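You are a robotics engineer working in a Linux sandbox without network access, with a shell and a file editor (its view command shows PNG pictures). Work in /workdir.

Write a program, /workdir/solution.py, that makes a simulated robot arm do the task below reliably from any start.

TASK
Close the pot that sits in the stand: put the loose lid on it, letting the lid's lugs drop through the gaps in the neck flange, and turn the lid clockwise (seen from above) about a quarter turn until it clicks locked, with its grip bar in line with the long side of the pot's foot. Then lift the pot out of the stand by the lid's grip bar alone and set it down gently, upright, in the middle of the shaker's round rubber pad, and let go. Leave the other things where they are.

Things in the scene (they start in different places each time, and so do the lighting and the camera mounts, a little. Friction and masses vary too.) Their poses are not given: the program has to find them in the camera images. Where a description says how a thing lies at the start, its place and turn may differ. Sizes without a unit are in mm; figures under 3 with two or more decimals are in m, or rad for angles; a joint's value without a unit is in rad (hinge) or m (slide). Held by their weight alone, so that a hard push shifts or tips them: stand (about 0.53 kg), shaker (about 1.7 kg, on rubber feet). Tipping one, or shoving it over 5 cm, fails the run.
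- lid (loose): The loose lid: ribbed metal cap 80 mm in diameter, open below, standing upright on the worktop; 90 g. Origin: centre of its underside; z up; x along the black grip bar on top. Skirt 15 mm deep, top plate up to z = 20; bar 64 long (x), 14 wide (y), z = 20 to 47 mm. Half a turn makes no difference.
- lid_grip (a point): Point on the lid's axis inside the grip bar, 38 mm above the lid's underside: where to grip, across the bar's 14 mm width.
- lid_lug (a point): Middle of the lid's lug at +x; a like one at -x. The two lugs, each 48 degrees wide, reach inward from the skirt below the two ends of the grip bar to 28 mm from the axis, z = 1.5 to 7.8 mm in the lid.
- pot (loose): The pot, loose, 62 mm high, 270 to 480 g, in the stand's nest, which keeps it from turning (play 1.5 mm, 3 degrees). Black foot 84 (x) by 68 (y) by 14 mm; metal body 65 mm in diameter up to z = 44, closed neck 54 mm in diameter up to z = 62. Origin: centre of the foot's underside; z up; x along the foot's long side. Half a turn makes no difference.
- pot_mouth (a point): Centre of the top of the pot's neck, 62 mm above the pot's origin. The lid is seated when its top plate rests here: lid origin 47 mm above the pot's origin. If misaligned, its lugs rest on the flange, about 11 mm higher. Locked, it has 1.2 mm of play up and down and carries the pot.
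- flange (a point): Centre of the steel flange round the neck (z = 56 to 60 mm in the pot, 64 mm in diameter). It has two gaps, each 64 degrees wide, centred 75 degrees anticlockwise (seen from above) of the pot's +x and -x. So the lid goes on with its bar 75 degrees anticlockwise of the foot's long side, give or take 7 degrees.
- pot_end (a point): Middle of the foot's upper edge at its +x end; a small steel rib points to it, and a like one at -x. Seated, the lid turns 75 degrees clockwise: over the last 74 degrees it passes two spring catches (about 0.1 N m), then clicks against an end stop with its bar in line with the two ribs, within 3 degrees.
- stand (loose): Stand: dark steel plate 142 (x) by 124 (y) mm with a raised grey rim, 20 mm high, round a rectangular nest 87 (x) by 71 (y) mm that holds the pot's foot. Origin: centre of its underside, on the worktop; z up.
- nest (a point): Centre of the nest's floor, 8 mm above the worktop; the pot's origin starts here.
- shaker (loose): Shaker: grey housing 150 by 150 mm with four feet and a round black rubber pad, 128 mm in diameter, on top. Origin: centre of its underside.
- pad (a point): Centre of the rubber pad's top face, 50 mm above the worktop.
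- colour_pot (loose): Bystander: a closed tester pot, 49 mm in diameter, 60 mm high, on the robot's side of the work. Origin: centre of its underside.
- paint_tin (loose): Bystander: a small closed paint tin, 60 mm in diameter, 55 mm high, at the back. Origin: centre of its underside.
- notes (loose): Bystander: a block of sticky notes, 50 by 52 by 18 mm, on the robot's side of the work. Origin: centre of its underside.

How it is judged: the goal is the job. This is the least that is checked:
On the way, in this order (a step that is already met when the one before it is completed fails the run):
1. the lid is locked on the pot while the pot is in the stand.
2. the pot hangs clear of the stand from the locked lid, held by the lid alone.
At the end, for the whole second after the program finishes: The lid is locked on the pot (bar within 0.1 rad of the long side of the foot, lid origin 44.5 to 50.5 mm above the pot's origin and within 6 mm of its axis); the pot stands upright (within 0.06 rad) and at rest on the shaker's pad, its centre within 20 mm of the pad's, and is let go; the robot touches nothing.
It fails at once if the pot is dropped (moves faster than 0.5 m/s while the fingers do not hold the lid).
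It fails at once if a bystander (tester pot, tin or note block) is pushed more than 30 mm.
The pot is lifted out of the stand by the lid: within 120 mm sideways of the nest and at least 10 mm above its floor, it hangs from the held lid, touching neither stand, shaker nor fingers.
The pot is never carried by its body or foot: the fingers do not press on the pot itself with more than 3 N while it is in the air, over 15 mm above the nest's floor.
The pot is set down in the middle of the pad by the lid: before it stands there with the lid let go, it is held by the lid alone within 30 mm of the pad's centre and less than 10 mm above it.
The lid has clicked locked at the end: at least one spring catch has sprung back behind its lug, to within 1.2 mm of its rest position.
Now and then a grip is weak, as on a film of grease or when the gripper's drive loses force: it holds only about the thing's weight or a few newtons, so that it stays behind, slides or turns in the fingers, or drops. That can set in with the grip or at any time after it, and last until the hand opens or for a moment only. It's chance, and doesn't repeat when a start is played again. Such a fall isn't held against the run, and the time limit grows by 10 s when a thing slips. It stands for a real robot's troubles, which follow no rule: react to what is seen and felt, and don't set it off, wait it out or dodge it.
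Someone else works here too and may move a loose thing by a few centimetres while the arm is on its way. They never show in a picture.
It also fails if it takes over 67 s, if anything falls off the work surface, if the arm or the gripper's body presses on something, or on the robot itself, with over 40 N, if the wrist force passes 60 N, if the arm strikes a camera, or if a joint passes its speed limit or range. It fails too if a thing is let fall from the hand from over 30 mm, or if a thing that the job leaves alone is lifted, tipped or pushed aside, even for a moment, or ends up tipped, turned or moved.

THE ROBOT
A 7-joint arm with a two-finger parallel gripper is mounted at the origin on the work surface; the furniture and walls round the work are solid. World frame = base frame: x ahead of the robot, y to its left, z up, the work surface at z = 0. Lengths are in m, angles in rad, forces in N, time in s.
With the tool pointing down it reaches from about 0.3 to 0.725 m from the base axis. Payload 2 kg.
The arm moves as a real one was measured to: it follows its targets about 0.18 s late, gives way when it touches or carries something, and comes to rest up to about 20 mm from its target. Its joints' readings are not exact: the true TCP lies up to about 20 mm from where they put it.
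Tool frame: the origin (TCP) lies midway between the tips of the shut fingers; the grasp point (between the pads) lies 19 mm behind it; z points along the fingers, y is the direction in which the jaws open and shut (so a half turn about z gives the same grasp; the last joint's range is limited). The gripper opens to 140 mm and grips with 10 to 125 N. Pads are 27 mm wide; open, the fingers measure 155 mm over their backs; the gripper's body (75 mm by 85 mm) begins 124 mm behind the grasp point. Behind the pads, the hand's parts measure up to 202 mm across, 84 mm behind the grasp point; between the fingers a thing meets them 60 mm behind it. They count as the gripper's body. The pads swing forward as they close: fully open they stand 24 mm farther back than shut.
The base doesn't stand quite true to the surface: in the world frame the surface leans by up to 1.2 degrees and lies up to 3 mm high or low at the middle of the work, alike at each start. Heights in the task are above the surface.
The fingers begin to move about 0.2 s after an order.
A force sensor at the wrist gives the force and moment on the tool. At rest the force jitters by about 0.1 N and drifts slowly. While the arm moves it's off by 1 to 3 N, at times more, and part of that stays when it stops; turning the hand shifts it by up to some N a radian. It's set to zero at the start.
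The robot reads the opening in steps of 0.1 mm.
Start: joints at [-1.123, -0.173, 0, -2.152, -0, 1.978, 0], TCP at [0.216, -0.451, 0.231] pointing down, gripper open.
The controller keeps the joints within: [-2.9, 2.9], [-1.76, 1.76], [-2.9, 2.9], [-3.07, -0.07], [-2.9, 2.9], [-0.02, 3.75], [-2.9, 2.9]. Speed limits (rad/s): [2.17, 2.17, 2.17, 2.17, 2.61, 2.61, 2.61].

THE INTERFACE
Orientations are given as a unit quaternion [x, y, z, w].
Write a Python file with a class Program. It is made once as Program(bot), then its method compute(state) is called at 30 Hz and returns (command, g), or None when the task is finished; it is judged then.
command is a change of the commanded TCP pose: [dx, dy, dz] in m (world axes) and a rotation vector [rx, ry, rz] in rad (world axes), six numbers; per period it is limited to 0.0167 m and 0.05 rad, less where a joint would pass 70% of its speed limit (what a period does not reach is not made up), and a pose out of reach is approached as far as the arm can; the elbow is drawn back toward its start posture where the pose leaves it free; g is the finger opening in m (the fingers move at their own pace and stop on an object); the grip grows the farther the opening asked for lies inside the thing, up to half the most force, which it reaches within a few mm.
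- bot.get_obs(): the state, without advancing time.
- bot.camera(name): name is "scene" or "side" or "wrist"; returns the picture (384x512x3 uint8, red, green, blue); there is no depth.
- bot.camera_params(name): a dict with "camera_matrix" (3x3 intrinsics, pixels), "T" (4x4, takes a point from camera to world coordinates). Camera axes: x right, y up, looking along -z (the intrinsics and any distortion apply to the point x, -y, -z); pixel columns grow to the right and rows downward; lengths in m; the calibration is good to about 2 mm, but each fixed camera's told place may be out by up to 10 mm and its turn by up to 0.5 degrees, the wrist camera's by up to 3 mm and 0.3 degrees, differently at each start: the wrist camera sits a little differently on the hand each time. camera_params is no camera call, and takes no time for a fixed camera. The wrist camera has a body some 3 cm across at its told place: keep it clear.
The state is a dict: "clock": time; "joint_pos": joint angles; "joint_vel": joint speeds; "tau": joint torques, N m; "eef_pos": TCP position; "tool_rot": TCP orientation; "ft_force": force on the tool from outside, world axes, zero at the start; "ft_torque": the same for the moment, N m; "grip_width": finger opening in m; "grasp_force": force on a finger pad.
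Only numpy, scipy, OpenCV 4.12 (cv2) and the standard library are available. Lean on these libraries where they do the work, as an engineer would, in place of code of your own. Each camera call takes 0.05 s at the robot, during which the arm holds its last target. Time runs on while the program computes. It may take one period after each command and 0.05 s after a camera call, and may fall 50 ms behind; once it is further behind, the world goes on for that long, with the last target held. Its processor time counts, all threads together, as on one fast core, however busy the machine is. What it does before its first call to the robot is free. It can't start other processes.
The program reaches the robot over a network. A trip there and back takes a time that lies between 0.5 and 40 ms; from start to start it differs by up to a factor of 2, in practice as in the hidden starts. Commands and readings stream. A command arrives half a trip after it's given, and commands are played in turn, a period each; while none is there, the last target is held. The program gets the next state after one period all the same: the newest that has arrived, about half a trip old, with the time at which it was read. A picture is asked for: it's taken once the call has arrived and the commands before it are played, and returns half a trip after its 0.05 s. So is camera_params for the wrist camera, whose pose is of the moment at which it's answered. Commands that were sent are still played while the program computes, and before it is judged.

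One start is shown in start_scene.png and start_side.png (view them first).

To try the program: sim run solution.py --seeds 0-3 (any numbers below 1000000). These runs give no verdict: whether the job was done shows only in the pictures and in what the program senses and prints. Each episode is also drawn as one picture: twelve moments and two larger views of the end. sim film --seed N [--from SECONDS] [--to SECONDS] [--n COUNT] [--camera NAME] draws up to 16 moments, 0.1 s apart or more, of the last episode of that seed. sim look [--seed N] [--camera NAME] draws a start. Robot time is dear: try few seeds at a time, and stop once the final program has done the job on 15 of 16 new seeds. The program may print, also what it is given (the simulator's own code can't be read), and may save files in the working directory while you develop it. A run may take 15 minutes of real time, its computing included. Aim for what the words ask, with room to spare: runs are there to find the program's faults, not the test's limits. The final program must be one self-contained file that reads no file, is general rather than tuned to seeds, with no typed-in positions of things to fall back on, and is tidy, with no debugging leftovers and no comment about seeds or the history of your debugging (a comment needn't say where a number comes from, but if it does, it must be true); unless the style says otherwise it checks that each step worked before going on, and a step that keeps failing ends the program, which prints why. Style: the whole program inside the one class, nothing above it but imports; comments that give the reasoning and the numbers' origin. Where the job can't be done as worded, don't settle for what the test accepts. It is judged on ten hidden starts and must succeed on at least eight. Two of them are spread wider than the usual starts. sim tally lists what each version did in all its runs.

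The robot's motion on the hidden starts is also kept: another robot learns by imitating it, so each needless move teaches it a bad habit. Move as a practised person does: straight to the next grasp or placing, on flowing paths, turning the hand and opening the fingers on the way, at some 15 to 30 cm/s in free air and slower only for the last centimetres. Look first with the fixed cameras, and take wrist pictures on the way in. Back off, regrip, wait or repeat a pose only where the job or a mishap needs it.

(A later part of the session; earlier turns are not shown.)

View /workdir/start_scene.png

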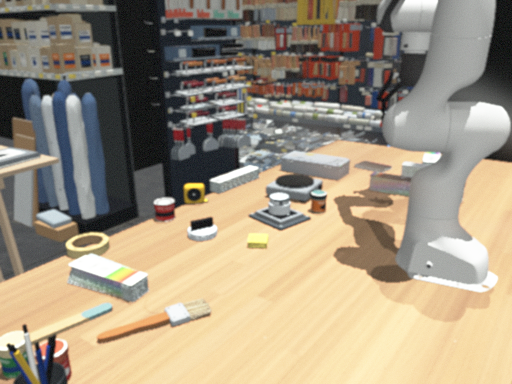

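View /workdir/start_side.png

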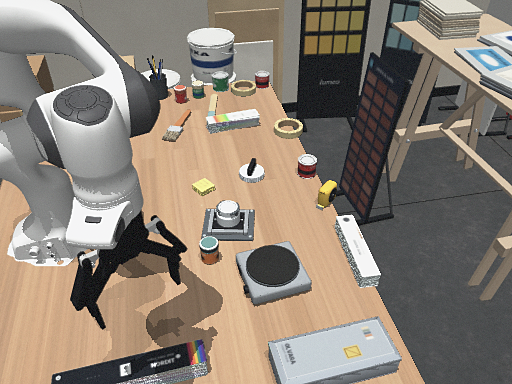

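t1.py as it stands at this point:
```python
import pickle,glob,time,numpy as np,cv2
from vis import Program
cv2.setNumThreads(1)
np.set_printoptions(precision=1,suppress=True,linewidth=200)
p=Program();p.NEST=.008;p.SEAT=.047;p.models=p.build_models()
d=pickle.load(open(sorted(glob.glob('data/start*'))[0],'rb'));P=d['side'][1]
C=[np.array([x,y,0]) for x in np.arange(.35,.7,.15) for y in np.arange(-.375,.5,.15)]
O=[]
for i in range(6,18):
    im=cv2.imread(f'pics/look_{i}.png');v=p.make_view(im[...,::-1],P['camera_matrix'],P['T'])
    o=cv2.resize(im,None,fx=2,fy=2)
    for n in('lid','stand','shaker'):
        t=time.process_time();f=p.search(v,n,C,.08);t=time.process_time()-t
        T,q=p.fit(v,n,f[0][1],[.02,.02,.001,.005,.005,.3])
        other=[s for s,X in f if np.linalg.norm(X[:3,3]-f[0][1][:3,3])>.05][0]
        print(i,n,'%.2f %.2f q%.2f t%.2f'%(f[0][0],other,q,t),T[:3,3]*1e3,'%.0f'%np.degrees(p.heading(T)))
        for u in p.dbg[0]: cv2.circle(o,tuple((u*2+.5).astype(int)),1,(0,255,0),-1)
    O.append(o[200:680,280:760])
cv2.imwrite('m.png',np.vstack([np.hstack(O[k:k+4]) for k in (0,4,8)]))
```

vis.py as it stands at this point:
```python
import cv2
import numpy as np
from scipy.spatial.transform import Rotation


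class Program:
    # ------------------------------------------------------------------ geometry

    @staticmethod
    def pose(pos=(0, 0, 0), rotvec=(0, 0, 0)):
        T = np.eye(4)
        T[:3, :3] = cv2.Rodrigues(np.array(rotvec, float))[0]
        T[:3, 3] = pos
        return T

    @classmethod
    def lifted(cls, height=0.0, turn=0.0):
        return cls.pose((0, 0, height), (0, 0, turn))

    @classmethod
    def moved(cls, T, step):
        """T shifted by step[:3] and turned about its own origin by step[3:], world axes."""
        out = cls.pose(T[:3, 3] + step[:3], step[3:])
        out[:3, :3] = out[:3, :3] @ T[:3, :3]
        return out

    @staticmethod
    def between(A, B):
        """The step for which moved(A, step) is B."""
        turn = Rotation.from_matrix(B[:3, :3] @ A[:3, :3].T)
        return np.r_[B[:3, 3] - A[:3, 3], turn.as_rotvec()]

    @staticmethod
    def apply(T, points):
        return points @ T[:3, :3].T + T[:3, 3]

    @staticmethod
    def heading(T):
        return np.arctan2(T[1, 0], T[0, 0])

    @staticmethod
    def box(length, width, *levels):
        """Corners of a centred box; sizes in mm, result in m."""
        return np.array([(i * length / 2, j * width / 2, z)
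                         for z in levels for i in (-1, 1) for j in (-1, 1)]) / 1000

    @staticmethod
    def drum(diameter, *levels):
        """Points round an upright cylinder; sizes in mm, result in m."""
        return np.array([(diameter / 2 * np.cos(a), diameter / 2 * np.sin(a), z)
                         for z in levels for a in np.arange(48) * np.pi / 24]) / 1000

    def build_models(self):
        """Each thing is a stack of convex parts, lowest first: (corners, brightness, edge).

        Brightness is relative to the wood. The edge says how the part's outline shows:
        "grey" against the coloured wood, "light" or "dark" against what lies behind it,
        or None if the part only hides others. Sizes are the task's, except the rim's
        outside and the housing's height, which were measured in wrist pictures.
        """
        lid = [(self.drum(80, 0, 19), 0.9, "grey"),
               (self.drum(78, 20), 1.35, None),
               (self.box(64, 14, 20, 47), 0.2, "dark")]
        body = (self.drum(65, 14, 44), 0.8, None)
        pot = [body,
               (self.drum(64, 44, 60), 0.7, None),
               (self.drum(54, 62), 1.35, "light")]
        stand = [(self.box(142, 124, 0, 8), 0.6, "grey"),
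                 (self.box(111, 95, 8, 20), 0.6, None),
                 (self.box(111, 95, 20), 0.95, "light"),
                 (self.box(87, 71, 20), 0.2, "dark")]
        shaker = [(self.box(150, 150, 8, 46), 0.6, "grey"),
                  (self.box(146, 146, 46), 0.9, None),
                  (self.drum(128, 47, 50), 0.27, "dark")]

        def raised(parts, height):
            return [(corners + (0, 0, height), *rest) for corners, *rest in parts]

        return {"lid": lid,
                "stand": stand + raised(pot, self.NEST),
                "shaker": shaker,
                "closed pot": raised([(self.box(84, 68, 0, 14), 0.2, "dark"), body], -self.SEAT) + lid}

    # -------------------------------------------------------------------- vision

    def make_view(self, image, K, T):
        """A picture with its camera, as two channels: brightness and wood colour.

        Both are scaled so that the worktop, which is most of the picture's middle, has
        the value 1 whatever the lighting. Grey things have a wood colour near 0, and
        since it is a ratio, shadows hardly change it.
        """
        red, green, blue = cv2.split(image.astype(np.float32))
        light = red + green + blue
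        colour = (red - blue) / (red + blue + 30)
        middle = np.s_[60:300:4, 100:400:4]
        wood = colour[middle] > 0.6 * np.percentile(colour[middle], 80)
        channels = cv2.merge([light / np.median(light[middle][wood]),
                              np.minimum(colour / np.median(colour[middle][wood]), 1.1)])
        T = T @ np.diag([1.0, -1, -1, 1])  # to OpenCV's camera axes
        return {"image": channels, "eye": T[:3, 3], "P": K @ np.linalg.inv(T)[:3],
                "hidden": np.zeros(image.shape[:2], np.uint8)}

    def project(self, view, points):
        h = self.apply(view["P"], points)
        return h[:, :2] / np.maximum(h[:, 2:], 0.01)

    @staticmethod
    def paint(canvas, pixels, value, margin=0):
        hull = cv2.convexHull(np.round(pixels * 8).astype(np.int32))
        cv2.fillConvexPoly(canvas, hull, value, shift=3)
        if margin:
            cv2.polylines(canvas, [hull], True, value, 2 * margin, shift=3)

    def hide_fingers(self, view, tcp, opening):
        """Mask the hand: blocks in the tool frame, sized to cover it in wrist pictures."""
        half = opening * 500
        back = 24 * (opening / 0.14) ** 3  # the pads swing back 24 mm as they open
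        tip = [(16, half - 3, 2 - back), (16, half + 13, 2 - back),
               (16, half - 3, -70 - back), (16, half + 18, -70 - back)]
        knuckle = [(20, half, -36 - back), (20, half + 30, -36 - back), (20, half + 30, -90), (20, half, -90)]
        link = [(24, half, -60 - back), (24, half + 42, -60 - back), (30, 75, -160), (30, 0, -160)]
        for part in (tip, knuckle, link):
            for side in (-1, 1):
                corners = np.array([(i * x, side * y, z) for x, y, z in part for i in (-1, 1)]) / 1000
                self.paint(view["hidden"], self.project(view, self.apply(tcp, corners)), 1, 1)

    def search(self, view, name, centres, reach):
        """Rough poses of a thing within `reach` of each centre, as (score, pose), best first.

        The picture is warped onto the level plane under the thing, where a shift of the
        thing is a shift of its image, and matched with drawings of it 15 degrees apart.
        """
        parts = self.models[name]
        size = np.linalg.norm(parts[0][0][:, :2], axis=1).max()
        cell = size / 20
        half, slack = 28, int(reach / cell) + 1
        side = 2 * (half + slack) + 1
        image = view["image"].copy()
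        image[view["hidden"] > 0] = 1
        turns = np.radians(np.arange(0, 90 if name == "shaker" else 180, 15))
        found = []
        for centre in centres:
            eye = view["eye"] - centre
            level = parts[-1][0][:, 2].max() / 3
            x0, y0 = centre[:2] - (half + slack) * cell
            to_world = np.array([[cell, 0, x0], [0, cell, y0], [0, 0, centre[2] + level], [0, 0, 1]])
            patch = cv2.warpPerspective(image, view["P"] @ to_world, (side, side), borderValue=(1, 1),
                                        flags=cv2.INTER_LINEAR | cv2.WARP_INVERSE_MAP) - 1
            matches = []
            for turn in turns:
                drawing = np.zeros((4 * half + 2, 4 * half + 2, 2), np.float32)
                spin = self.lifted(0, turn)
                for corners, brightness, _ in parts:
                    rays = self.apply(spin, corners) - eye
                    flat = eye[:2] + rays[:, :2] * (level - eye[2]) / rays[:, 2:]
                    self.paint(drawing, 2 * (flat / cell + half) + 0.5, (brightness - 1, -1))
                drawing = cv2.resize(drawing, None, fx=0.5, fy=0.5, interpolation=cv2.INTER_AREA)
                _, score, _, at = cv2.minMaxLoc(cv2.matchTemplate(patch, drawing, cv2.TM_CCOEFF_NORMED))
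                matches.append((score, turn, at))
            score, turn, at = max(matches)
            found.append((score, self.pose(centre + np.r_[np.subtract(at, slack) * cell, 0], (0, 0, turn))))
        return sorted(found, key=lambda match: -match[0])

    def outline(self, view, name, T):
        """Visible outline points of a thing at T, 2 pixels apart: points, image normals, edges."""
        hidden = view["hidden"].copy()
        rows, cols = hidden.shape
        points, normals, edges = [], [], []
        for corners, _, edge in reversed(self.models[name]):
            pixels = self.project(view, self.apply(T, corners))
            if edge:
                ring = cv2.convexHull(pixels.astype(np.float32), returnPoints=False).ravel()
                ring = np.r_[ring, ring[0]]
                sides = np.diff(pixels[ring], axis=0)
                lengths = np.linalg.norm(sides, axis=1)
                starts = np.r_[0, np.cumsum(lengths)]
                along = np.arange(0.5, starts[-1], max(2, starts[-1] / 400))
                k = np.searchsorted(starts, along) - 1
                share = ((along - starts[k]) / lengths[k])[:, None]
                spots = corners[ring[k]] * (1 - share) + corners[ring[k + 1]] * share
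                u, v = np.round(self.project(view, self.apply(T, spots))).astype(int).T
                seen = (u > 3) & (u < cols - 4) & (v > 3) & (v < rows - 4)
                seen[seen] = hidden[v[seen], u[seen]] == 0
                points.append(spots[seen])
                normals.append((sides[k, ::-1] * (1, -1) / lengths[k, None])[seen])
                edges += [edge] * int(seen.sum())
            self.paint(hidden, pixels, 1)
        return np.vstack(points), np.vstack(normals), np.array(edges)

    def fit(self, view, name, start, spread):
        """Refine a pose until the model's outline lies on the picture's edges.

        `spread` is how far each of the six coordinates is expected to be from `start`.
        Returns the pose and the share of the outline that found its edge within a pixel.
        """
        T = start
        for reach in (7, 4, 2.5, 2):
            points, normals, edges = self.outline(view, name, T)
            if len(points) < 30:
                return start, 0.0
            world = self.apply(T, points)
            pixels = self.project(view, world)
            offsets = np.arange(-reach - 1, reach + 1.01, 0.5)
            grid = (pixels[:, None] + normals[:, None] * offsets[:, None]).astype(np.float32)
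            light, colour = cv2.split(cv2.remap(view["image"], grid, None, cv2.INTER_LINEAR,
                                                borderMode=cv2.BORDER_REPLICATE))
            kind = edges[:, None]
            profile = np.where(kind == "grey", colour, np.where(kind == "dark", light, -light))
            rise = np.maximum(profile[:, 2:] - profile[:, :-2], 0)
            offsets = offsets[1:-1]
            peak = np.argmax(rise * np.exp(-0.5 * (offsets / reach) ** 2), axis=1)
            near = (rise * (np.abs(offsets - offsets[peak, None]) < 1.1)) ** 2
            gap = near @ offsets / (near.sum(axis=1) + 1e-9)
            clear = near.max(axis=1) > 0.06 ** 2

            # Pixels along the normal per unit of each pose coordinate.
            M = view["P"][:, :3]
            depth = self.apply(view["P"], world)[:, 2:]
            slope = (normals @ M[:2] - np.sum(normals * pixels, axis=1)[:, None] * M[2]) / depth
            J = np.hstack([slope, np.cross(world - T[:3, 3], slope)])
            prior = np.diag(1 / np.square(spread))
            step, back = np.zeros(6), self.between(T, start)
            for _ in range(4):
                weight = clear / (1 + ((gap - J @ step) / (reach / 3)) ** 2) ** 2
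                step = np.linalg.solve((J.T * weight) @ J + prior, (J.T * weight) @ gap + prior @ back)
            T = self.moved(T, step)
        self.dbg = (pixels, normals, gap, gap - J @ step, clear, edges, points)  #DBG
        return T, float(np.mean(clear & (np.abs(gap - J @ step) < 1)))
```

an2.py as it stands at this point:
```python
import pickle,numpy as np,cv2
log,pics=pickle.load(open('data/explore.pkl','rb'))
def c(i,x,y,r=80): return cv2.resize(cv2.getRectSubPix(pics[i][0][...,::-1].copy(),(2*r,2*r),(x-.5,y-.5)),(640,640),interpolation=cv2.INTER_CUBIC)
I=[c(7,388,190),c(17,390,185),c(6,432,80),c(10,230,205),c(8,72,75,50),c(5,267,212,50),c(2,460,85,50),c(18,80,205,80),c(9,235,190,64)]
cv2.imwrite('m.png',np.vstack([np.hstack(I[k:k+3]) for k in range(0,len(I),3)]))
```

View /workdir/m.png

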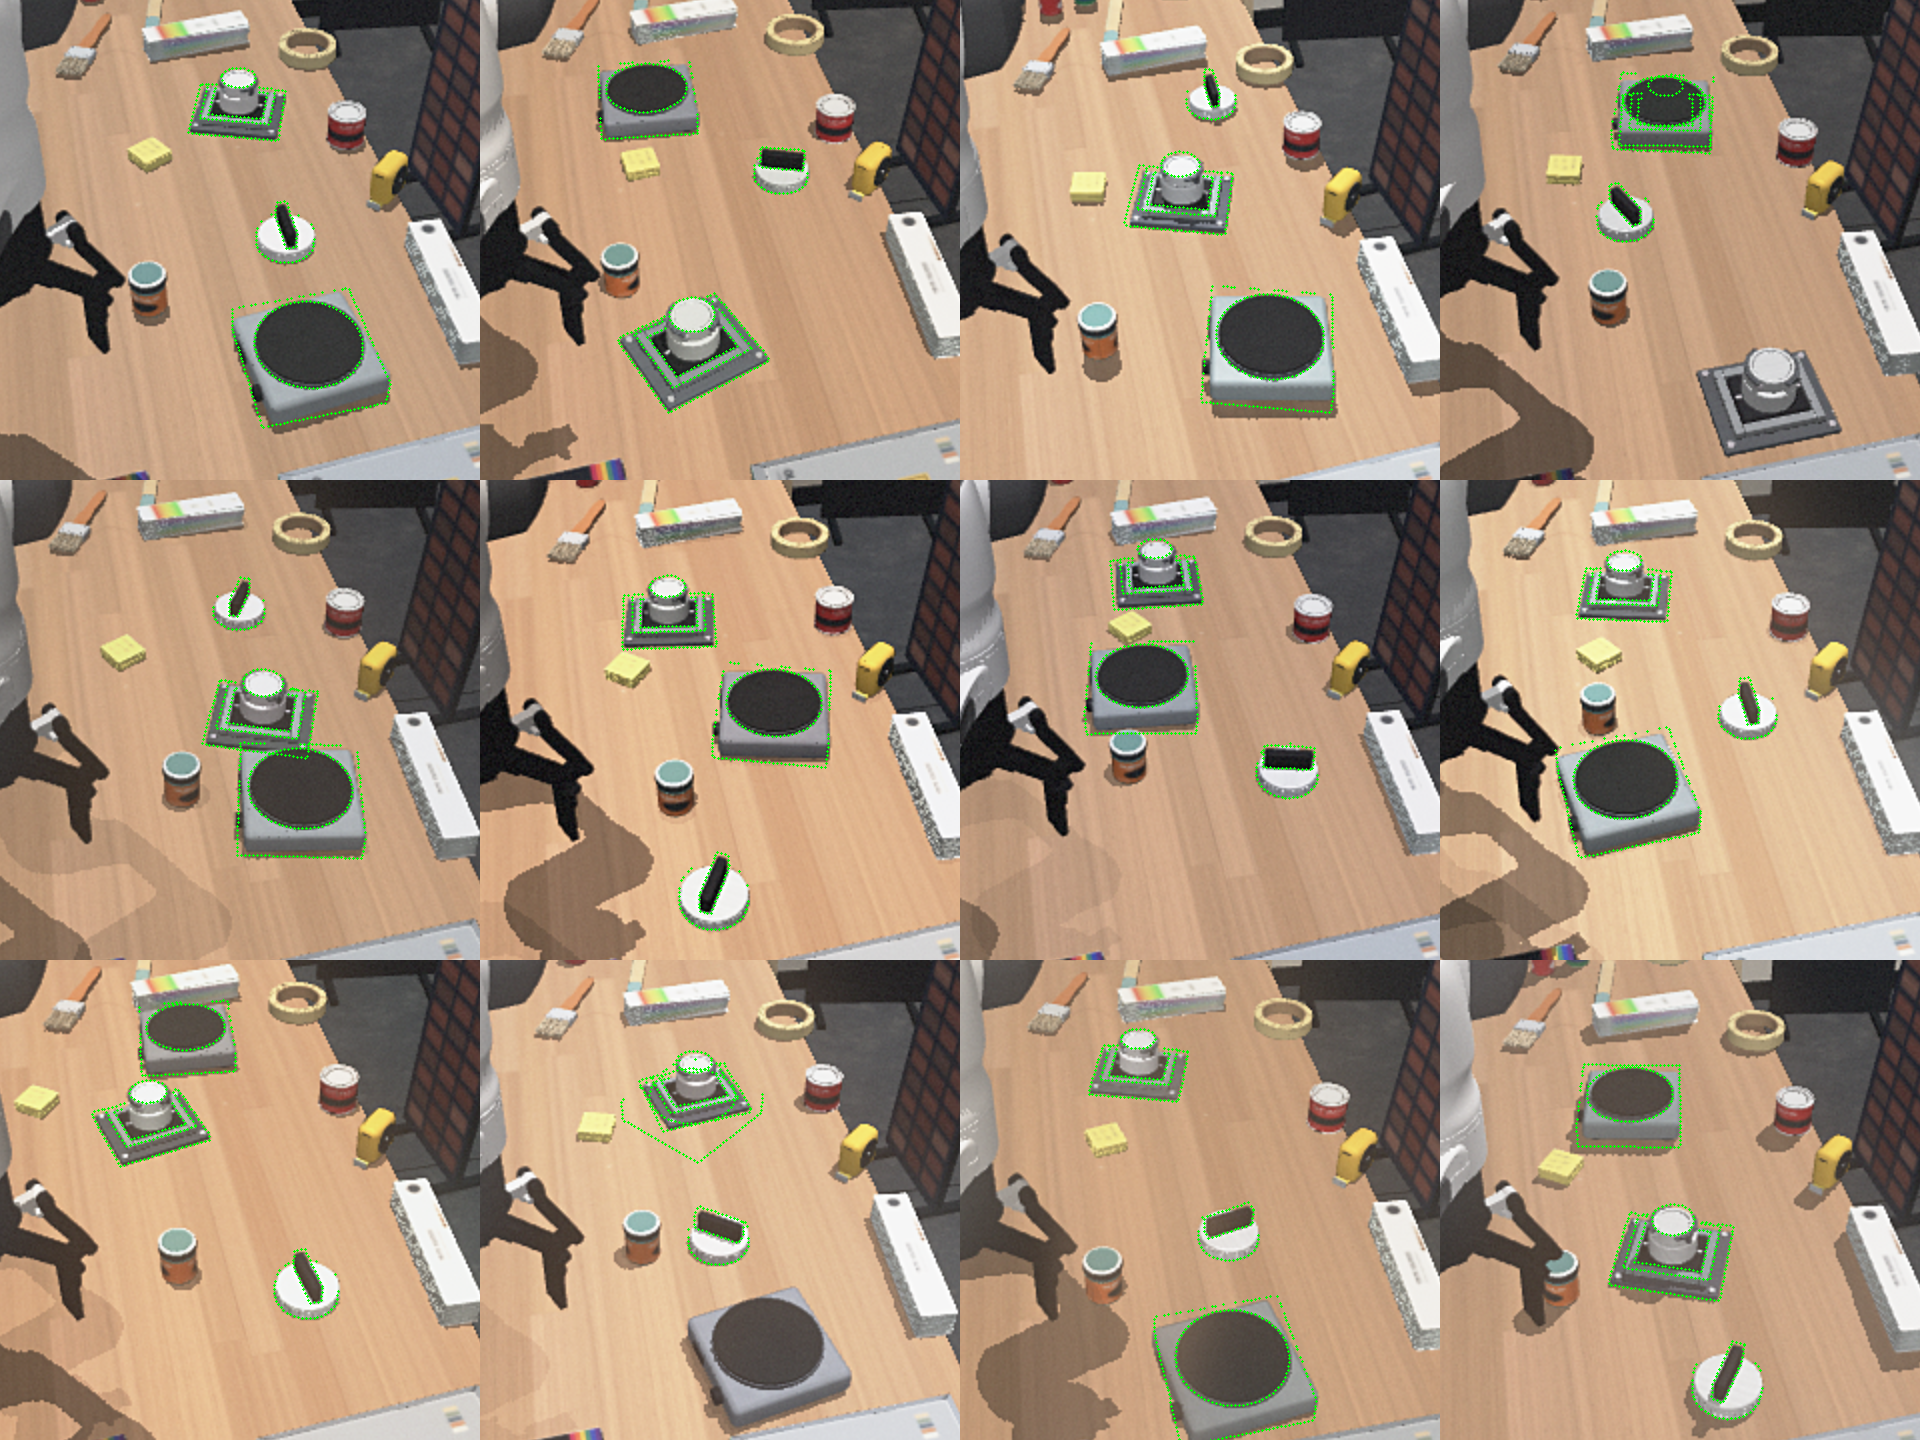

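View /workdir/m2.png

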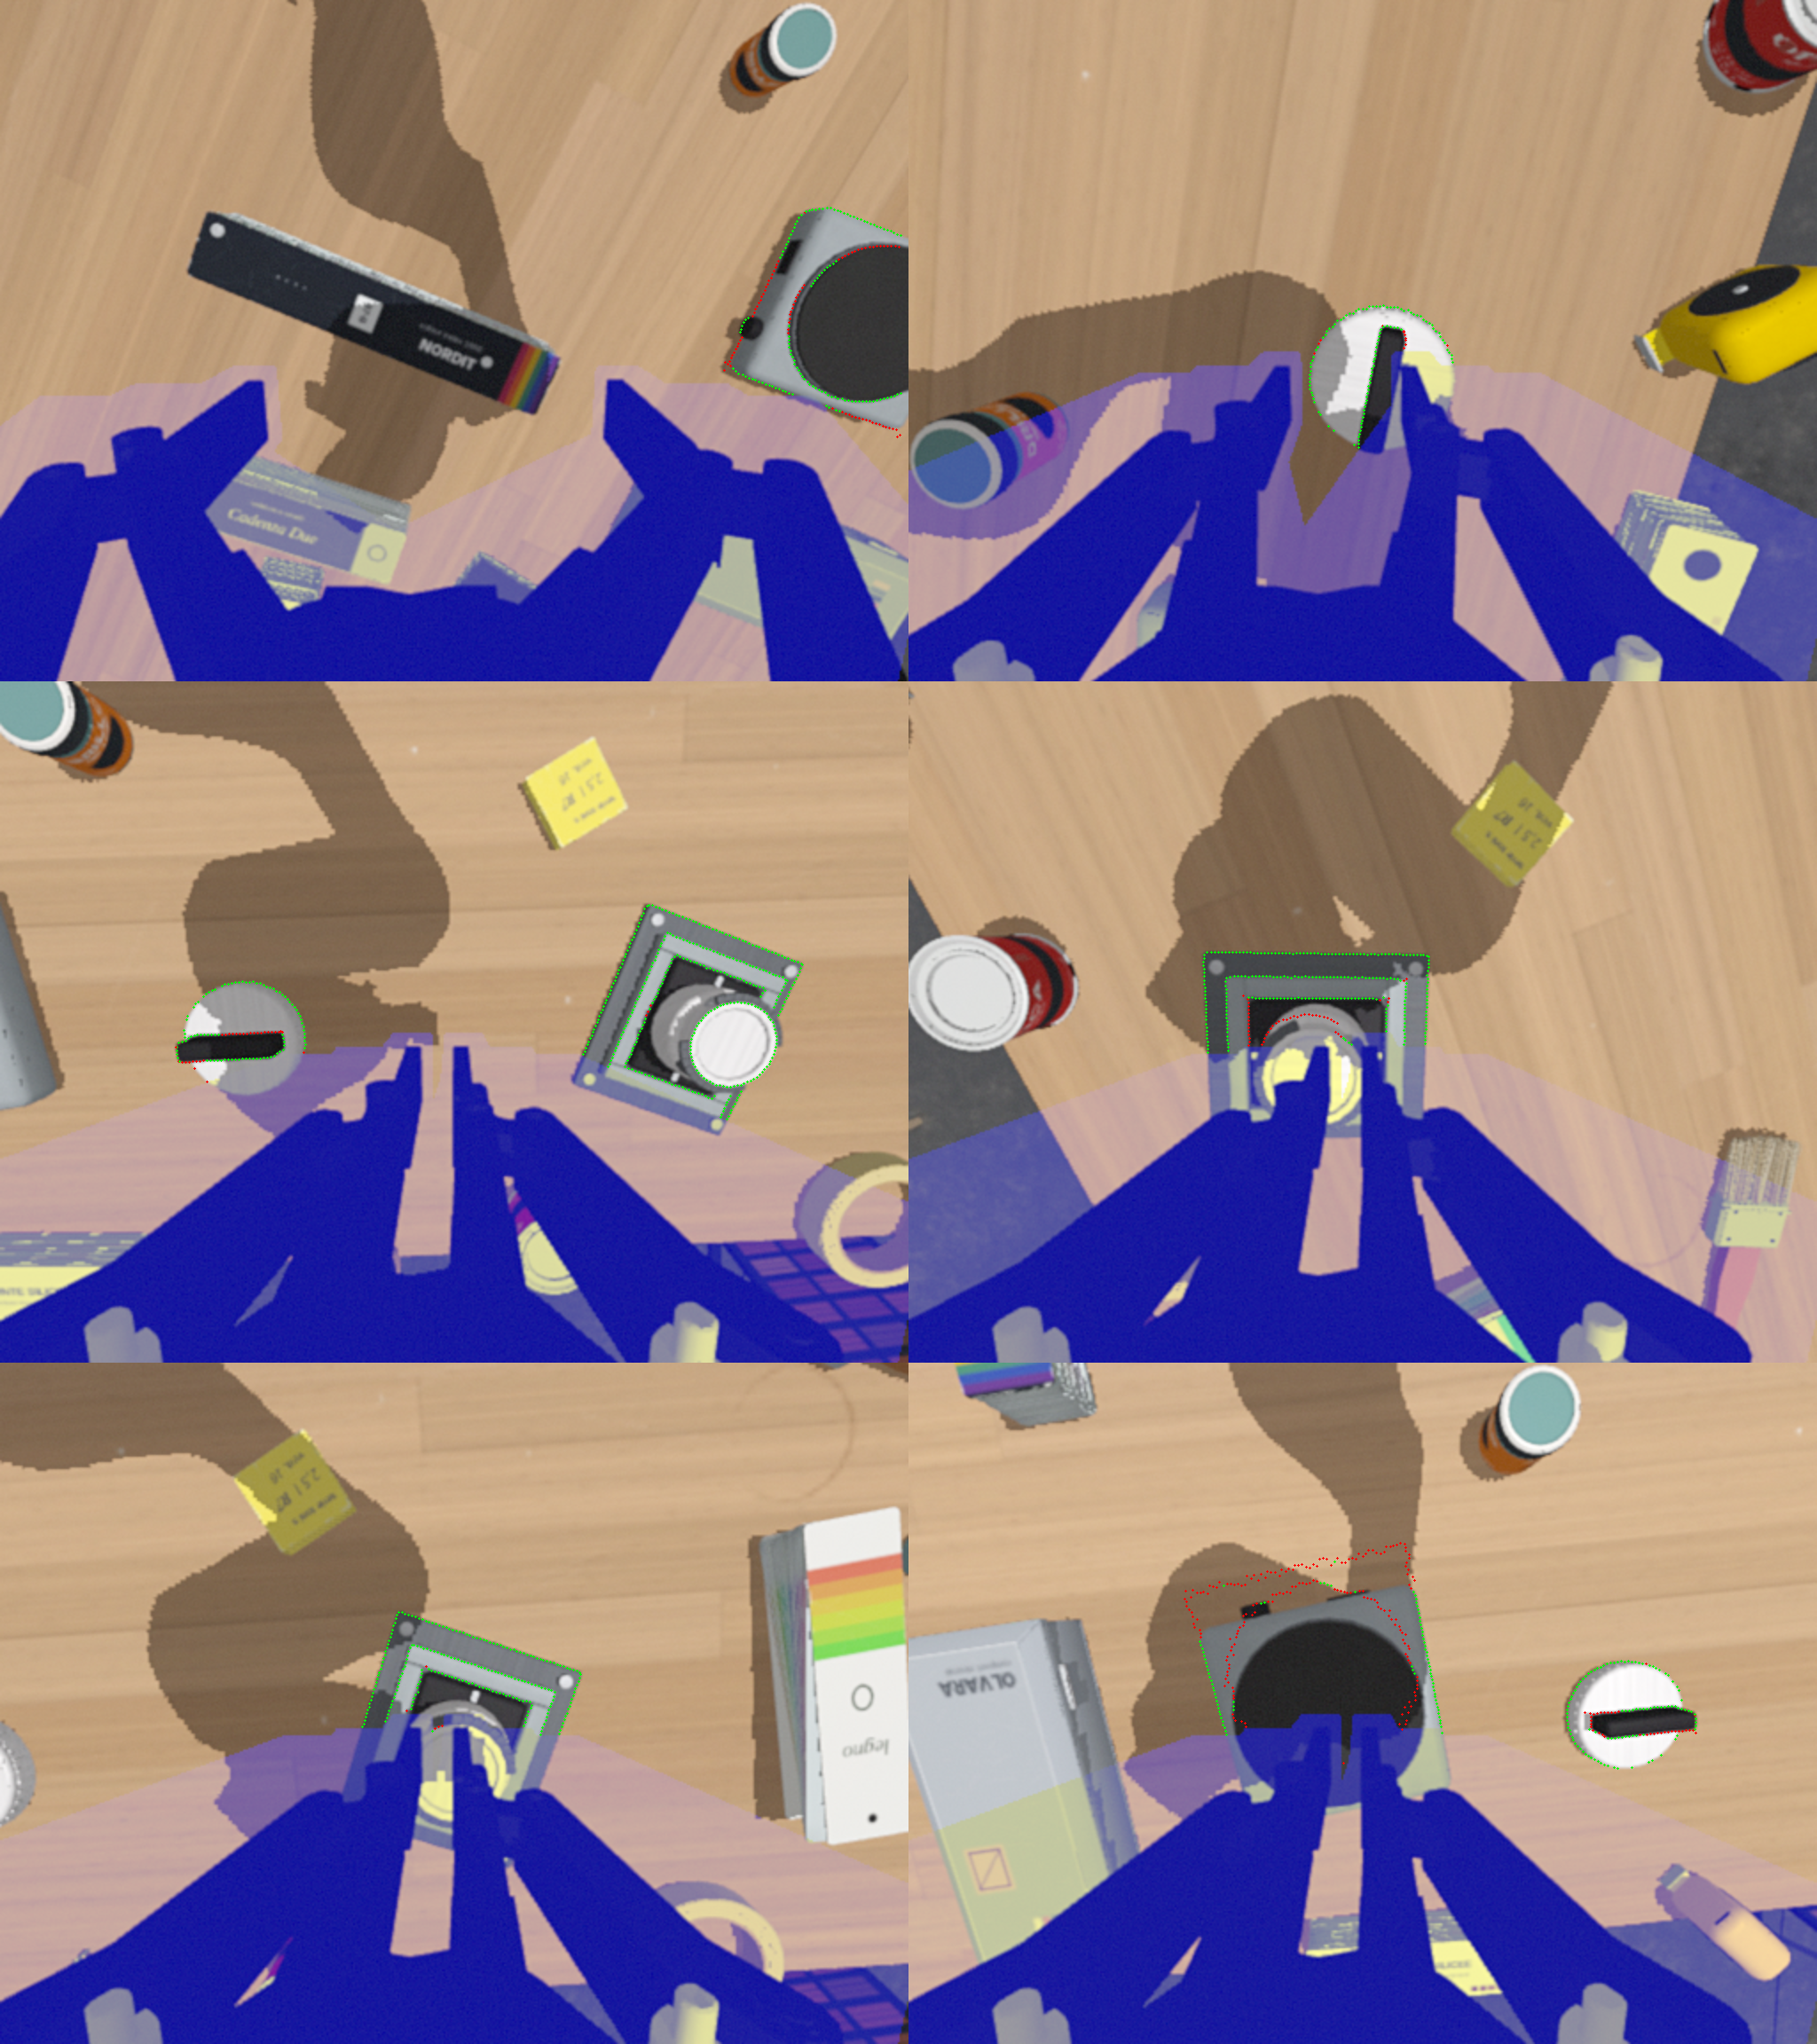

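```bash
cd /workdir; python3 - <<'E'
s=open('vis.py').read()
def rep(a,b):
    global s
    assert a in s,a
    s=s.replace(a,b)
rep("""        light = red + green + blue
        colour = (red - blue) / (red + blue + 30)
""","""        light = red + green + blue + 20  # the 20 keeps black pixels' ratios finite
        colour = (red - blue) / light
""")
rep("np.minimum(colour / np.median(colour[middle][wood]), 1.1)","np.minimum(colour / np.median(colour[middle][wood]), 1.2)")
rep("""            profile = np.where(kind == "grey", colour, np.where(kind == "dark", light, -light))
            rise = np.maximum(profile[:, 2:] - profile[:, :-2], 0)
""","""            profile = np.where(kind == "grey", colour, np.where(kind == "dark", light, -light))
            rise = np.maximum(profile[:, 2:] - profile[:, :-2], 0)
            # Blur pulls a ratio's step to the darker side; weighting by brightness undoes that.
            rise *= np.where(kind == "grey", light[:, 2:] * light[:, :-2], 1)
""")
rep("> 0.06 ** 2","> 0.04 ** 2")
rep("""        cell = size / 20
        half, slack = 28,""","""        cell = size / 15
        half, slack = 22,""")
rep("""        image = view["image"].copy()
        image[view["hidden"] > 0] = 1
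""","")
rep("""            patch = cv2.warpPerspective(image, view["P"] @ to_world, (side, side), borderValue=(1, 1),
                                        flags=cv2.INTER_LINEAR | cv2.WARP_INVERSE_MAP) - 1
""","""            patch, seen = (cv2.warpPerspective(layer, view["P"] @ to_world, (side, side),
                                               flags=cv2.INTER_LINEAR | cv2.WARP_INVERSE_MAP)
                           for layer in (view["image"], 1 - view["hidden"]))
            seen = seen.astype(np.float32)
            patch = (np.maximum(patch, 0) - 1) * seen[..., None]
            patch_power = patch[..., 0] ** 2 + patch[..., 1] ** 2
            if patch_power.sum() < 100:  # bare wood
                continue
""")
rep("""                _, score, _, at = cv2.minMaxLoc(cv2.matchTemplate(patch, drawing, cv2.TM_CCOEFF_NORMED))
""","""                power = drawing[..., 0] ** 2 + drawing[..., 1] ** 2
                support = cv2.dilate(np.float32(power > 0), np.ones((7, 7)))
                # The score is 1 less the relative squared difference over the seen pixels on
                # and just round the drawing; the last term marks down a mostly hidden thing.
                both, shown, drawn = (cv2.matchTemplate(a, b, cv2.TM_CCORR) for a, b in
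                                      ((patch, drawing), (patch_power, support), (seen, power)))
                _, score, _, at = cv2.minMaxLoc(2 * both / (shown + drawn + 0.03 * power.sum()))
""")
rep("""        knuckle = [(20, half, -36 - back), (20, half + 30, -36 - back), (20, half + 30, -90), (20, half, -90)]
        link = [(24, half, -60 - back), (24, half + 42, -60 - back), (30, 75, -160), (30, 0, -160)]
""","""        knuckle = [(16, half + y, z - back) for y in (0, 27) for z in (-44, -90)]
        link = [(16, half + 20, -64 - back), (16, half + 42, -64 - back), (20, 62, -150), (20, 0, -150)]
""")
open('vis.py','w').write(s)
E
cat > t3.py <<'E'
import pickle,glob,time,numpy as np,cv2
from vis import Program,Rotation as R
from scipy.optimize import minimize
cv2.setNumThreads(1)
np.set_printoptions(precision=1,suppress=True,linewidth=200)
p=Program();p.NEST=.008;p.SEAT=.047;p.models=p.build_models()
log,pics=pickle.load(open('data/explore.pkl','rb'))
H=lambda s:p.pose(s['eef_pos'],R.from_quat(s['tool_rot']).as_rotvec())
X=np.linalg.inv(H(pics[0][4]))@pics[0][1]['T']
G={'lid':[.558,-.064,0],'stand':[.56,.256,0],'shaker':[.53,-.28,0]}
V=[]
for i,(im,P,a,b,c) in enumerate(pics):
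    tcp=p.moved(H(a),p.between(H(a),H(b))*(1-.05/(b['clock']-a['clock'])))
    v=p.make_view(im,P['camera_matrix'],tcp@X);p.hide_fingers(v,tcp,b['grip_width']);V.append(v)
vs=np.vstack
def lid(x): return [(vs([p.drum(x[0],0,x[1]),p.drum(x[2],20)]),.9,'grey'),(vs([p.box(64,14,20,x[3]),p.box(x[4],x[5],47)]),.2,'dark')]
def shaker(x): return [(vs([p.box(x[3],150,x[0],x[1]),p.box(150,x[3],x[0],x[1])]),.6,'grey'),(p.drum(x[4],x[2],50),.2,'dark')]
def stand(x): return [(p.box(142,124,x[0],x[1]),.6,'grey'),(p.box(x[2],x[3],8,20),.6,None),(p.box(x[2],x[3],20),.9,'light'),(p.box(x[4],x[5],x[6]),.2,'dark'),(p.drum(65,22,52),1,None),(p.drum(64,52,68),1,None),(p.drum(x[7],70),1,'light')]
for n,f,x0,idx in(('lid',lid,[81,17,78,45,61,11],(2,3,4,5,7,8,17,19)),('shaker',shaker,[8,40,43,144,128],(0,1,2,18,19)),('stand',stand,[0,8,111,95,87,71,20,54],(6,7,9,16,17,18))):
    S={i:p.fit(V[i],n,p.search(V[i],n,[np.array(G[n])],.06)[0][1],[.02]*5+[.3])[0] for i in idx}
    def cost(x,pr=0):
        p.models[n]=f(x);c=0
        for i in idx:
            T,q=p.fit(V[i],n,S[i],[.02]*5+[.3]);c+=np.mean(np.minimum(abs(p.dbg[3]),1.5))
            if pr: print(i,'%.2f'%q,T[:3,3]*1e3,np.degrees(T[:2,2]),'%.1f'%np.degrees(p.heading(T)))
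        return c/len(idx)
    x0=np.array(x0,float);r=minimize(cost,x0,method='Nelder-Mead',options=dict(initial_simplex=vs([x0,x0-1.5*np.eye(len(x0))]),maxfev=400))
    print(n,r.x,cost(x0),cost(r.x,1))
E
OMP_NUM_THREADS=1 python3 t3.py; python3 t1.py
```

```text
2 1.00 [580.7 -71.7 -18.4] [-1.5  0.8] 90.1
3 0.98 [578.6 -77.1 -12.6] [-1.3  0.5] 90.2
4 0.99 [575.4 -79.6 -10.6] [-1.6  0.5] 90.1
5 0.96 [574.6 -77.1  -6.3] [-1.2  0.5] 89.9
7 1.00 [582.4 -79.6  -5. ] [-1.9  0.9] 90.0
8 1.00 [583.1 -80.3  -5.2] [-2.5  1.2] 89.9
17 1.00 [581.7 -83.8  -6.2] [-1.7  1. ] 89.8
19 0.97 [579.5 -67.1 -14.9] [-1.3  0.6] 89.9
lid [85.7 14.6 75.5 41.7 64.1 10.5] 0.39041911796141926 0.18984747828914664
0 0.78 [ 530.  -304.1   -0.9] [-1.6  1.3] 5.9
1 0.82 [ 535.2 -301.9   -0.1] [-3.2  1.1] 6.0
2 1.00 [ 541.  -302.    -0.7] [-4.8  2.2] 5.9
18 0.83 [ 543.  -298.8   11. ] [-2.3  4.4] 6.0
19 0.96 [ 540.2 -299.     7.4] [-1.6  1.9] 6.0
shaker [  8.9  35.9  46.5 138.4 130. ] 0.5622462270454137 0.35141265443941194
6 1.00 [581.2 251.7  -2.2] [-1.8  2.2] 157.6
7 1.00 [585.5 252.8  -0.3] [-2.2  2. ] 157.2
9 0.99 [586.2 257.    3.4] [-2.6  1.5] 157.0
16 1.00 [585.1 255.6   3.7] [-2.2  1.6] 157.1
17 1.00 [585.3 248.5  -0.9] [-2.2  2. ] 157.1
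18 1.00 [584.2 250.5  -4.7] [-2.5  0.5] 157.2
stand [  1.6   7.6 109.9  95.4  86.9  71.1  19.1  54.2] 0.24714231140440232 0.14775762368204617
6 lid 0.95 0.78 q0.92 t0.43 [561.1 -86.7  -0. ] 90
6 stand 0.91 0.80 q0.77 t0.58 [555.4 216.3  -0.2] 161
6 shaker 0.93 0.67 q0.59 t0.27 [ 535.  -305.4    0.2] 2
7 lid 0.93 0.82 q0.96 t0.54 [617.  46.  -0.] 164
7 stand 0.91 0.82 q0.98 t0.58 [ 428.5 -257.6   -0.5] 21
7 shaker 0.92 0.69 q0.56 t0.28 [443.2 241.5  -0.1] -5
8 lid 0.91 0.79 q0.87 t0.48 [580.5 237.1   0. ] 87
8 stand 0.89 0.81 q0.53 t0.51 [487.9  14.1  -0.1] 162
8 shaker 0.91 0.69 q0.56 t0.25 [ 540.7 -293.    -0.1] 74
9 lid 0.92 0.83 q0.82 t0.47 [431.3 -20.3  -0. ] 110
9 stand 0.89 0.83 q0.74 t0.54 [ 547.4 -355.1   -0.4] 3
9 shaker 0.89 0.72 q0.68 t0.23 [527.  189.1  -0.1] 76
10 lid 0.85 0.79 q0.88 t0.45 [545.8 163.5  -0. ] 63
10 stand 0.84 0.77 q0.71 t0.57 [530.4 -75.3  -0.3] 159
10 shaker 0.86 0.74 q0.65 t0.22 [ 539.9 -247.9    0. ] 77
11 lid 0.93 0.78 q0.88 t0.55 [ 434.6 -361.2   -0. ] 61
11 stand 0.89 0.81 q0.72 t0.53 [463.3 157.6  -0.2] 170
11 shaker 0.90 0.68 q0.59 t0.27 [569.  -97.4  -0.1] 73
12 lid 0.92 0.79 q0.76 t0.45 [ 592.2 -192.6   -0.1] 166
12 stand 0.87 0.82 q0.67 t0.54 [491.1 254.5  -0.1] -5
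12 shaker 0.89 0.72 q0.64 t0.20 [428.6 -15.9  -0.2] -9
13 lid 0.84 0.79 q0.87 t0.46 [593.5 -85.1  -0. ] 87
13 stand 0.87 0.79 q0.64 t0.61 [470.8 224.2  -0.2] 166
13 shaker 0.88 0.65 q0.61 t0.30 [ 403.7 -206.7   -0.1] 4
14 lid 0.87 0.79 q0.89 t0.52 [ 549.3 -251.4   -0. ] 95
14 stand 0.87 0.77 q0.90 t0.48 [397.7 106.2  -0.3] 14
14 shaker 0.82 0.66 q0.61 t0.27 [482.  292.4   0. ] -5
15 lid 0.81 0.80 q0.66 t0.52 [ 483.1 -149.2   -0.1] 144
15 stand 0.84 0.76 q0.62 t0.58 [505.6 161.3  -0.2] 8
15 shaker 0.83 0.68 q0.59 t0.27 [ 497.8 -354.3   -0.1] 6
16 lid 0.81 0.78 q0.92 t0.52 [ 522.9 -148.7   -0.1] 14
16 stand 0.86 0.76 q0.82 t0.54 [461.6 231.3  -0.2] 162
16 shaker 0.84 0.62 q0.59 t0.25 [ 476.8 -371.6    0.3] 0
17 lid 0.88 0.79 q0.85 t0.48 [ 492.6 -383.5   -0. ] 57
17 stand 0.87 0.78 q0.61 t0.51 [ 469.7 -172.6   -0.3] 159
17 shaker 0.80 0.67 q0.48 t0.28 [461.1 117.1  -0.1] 78
```

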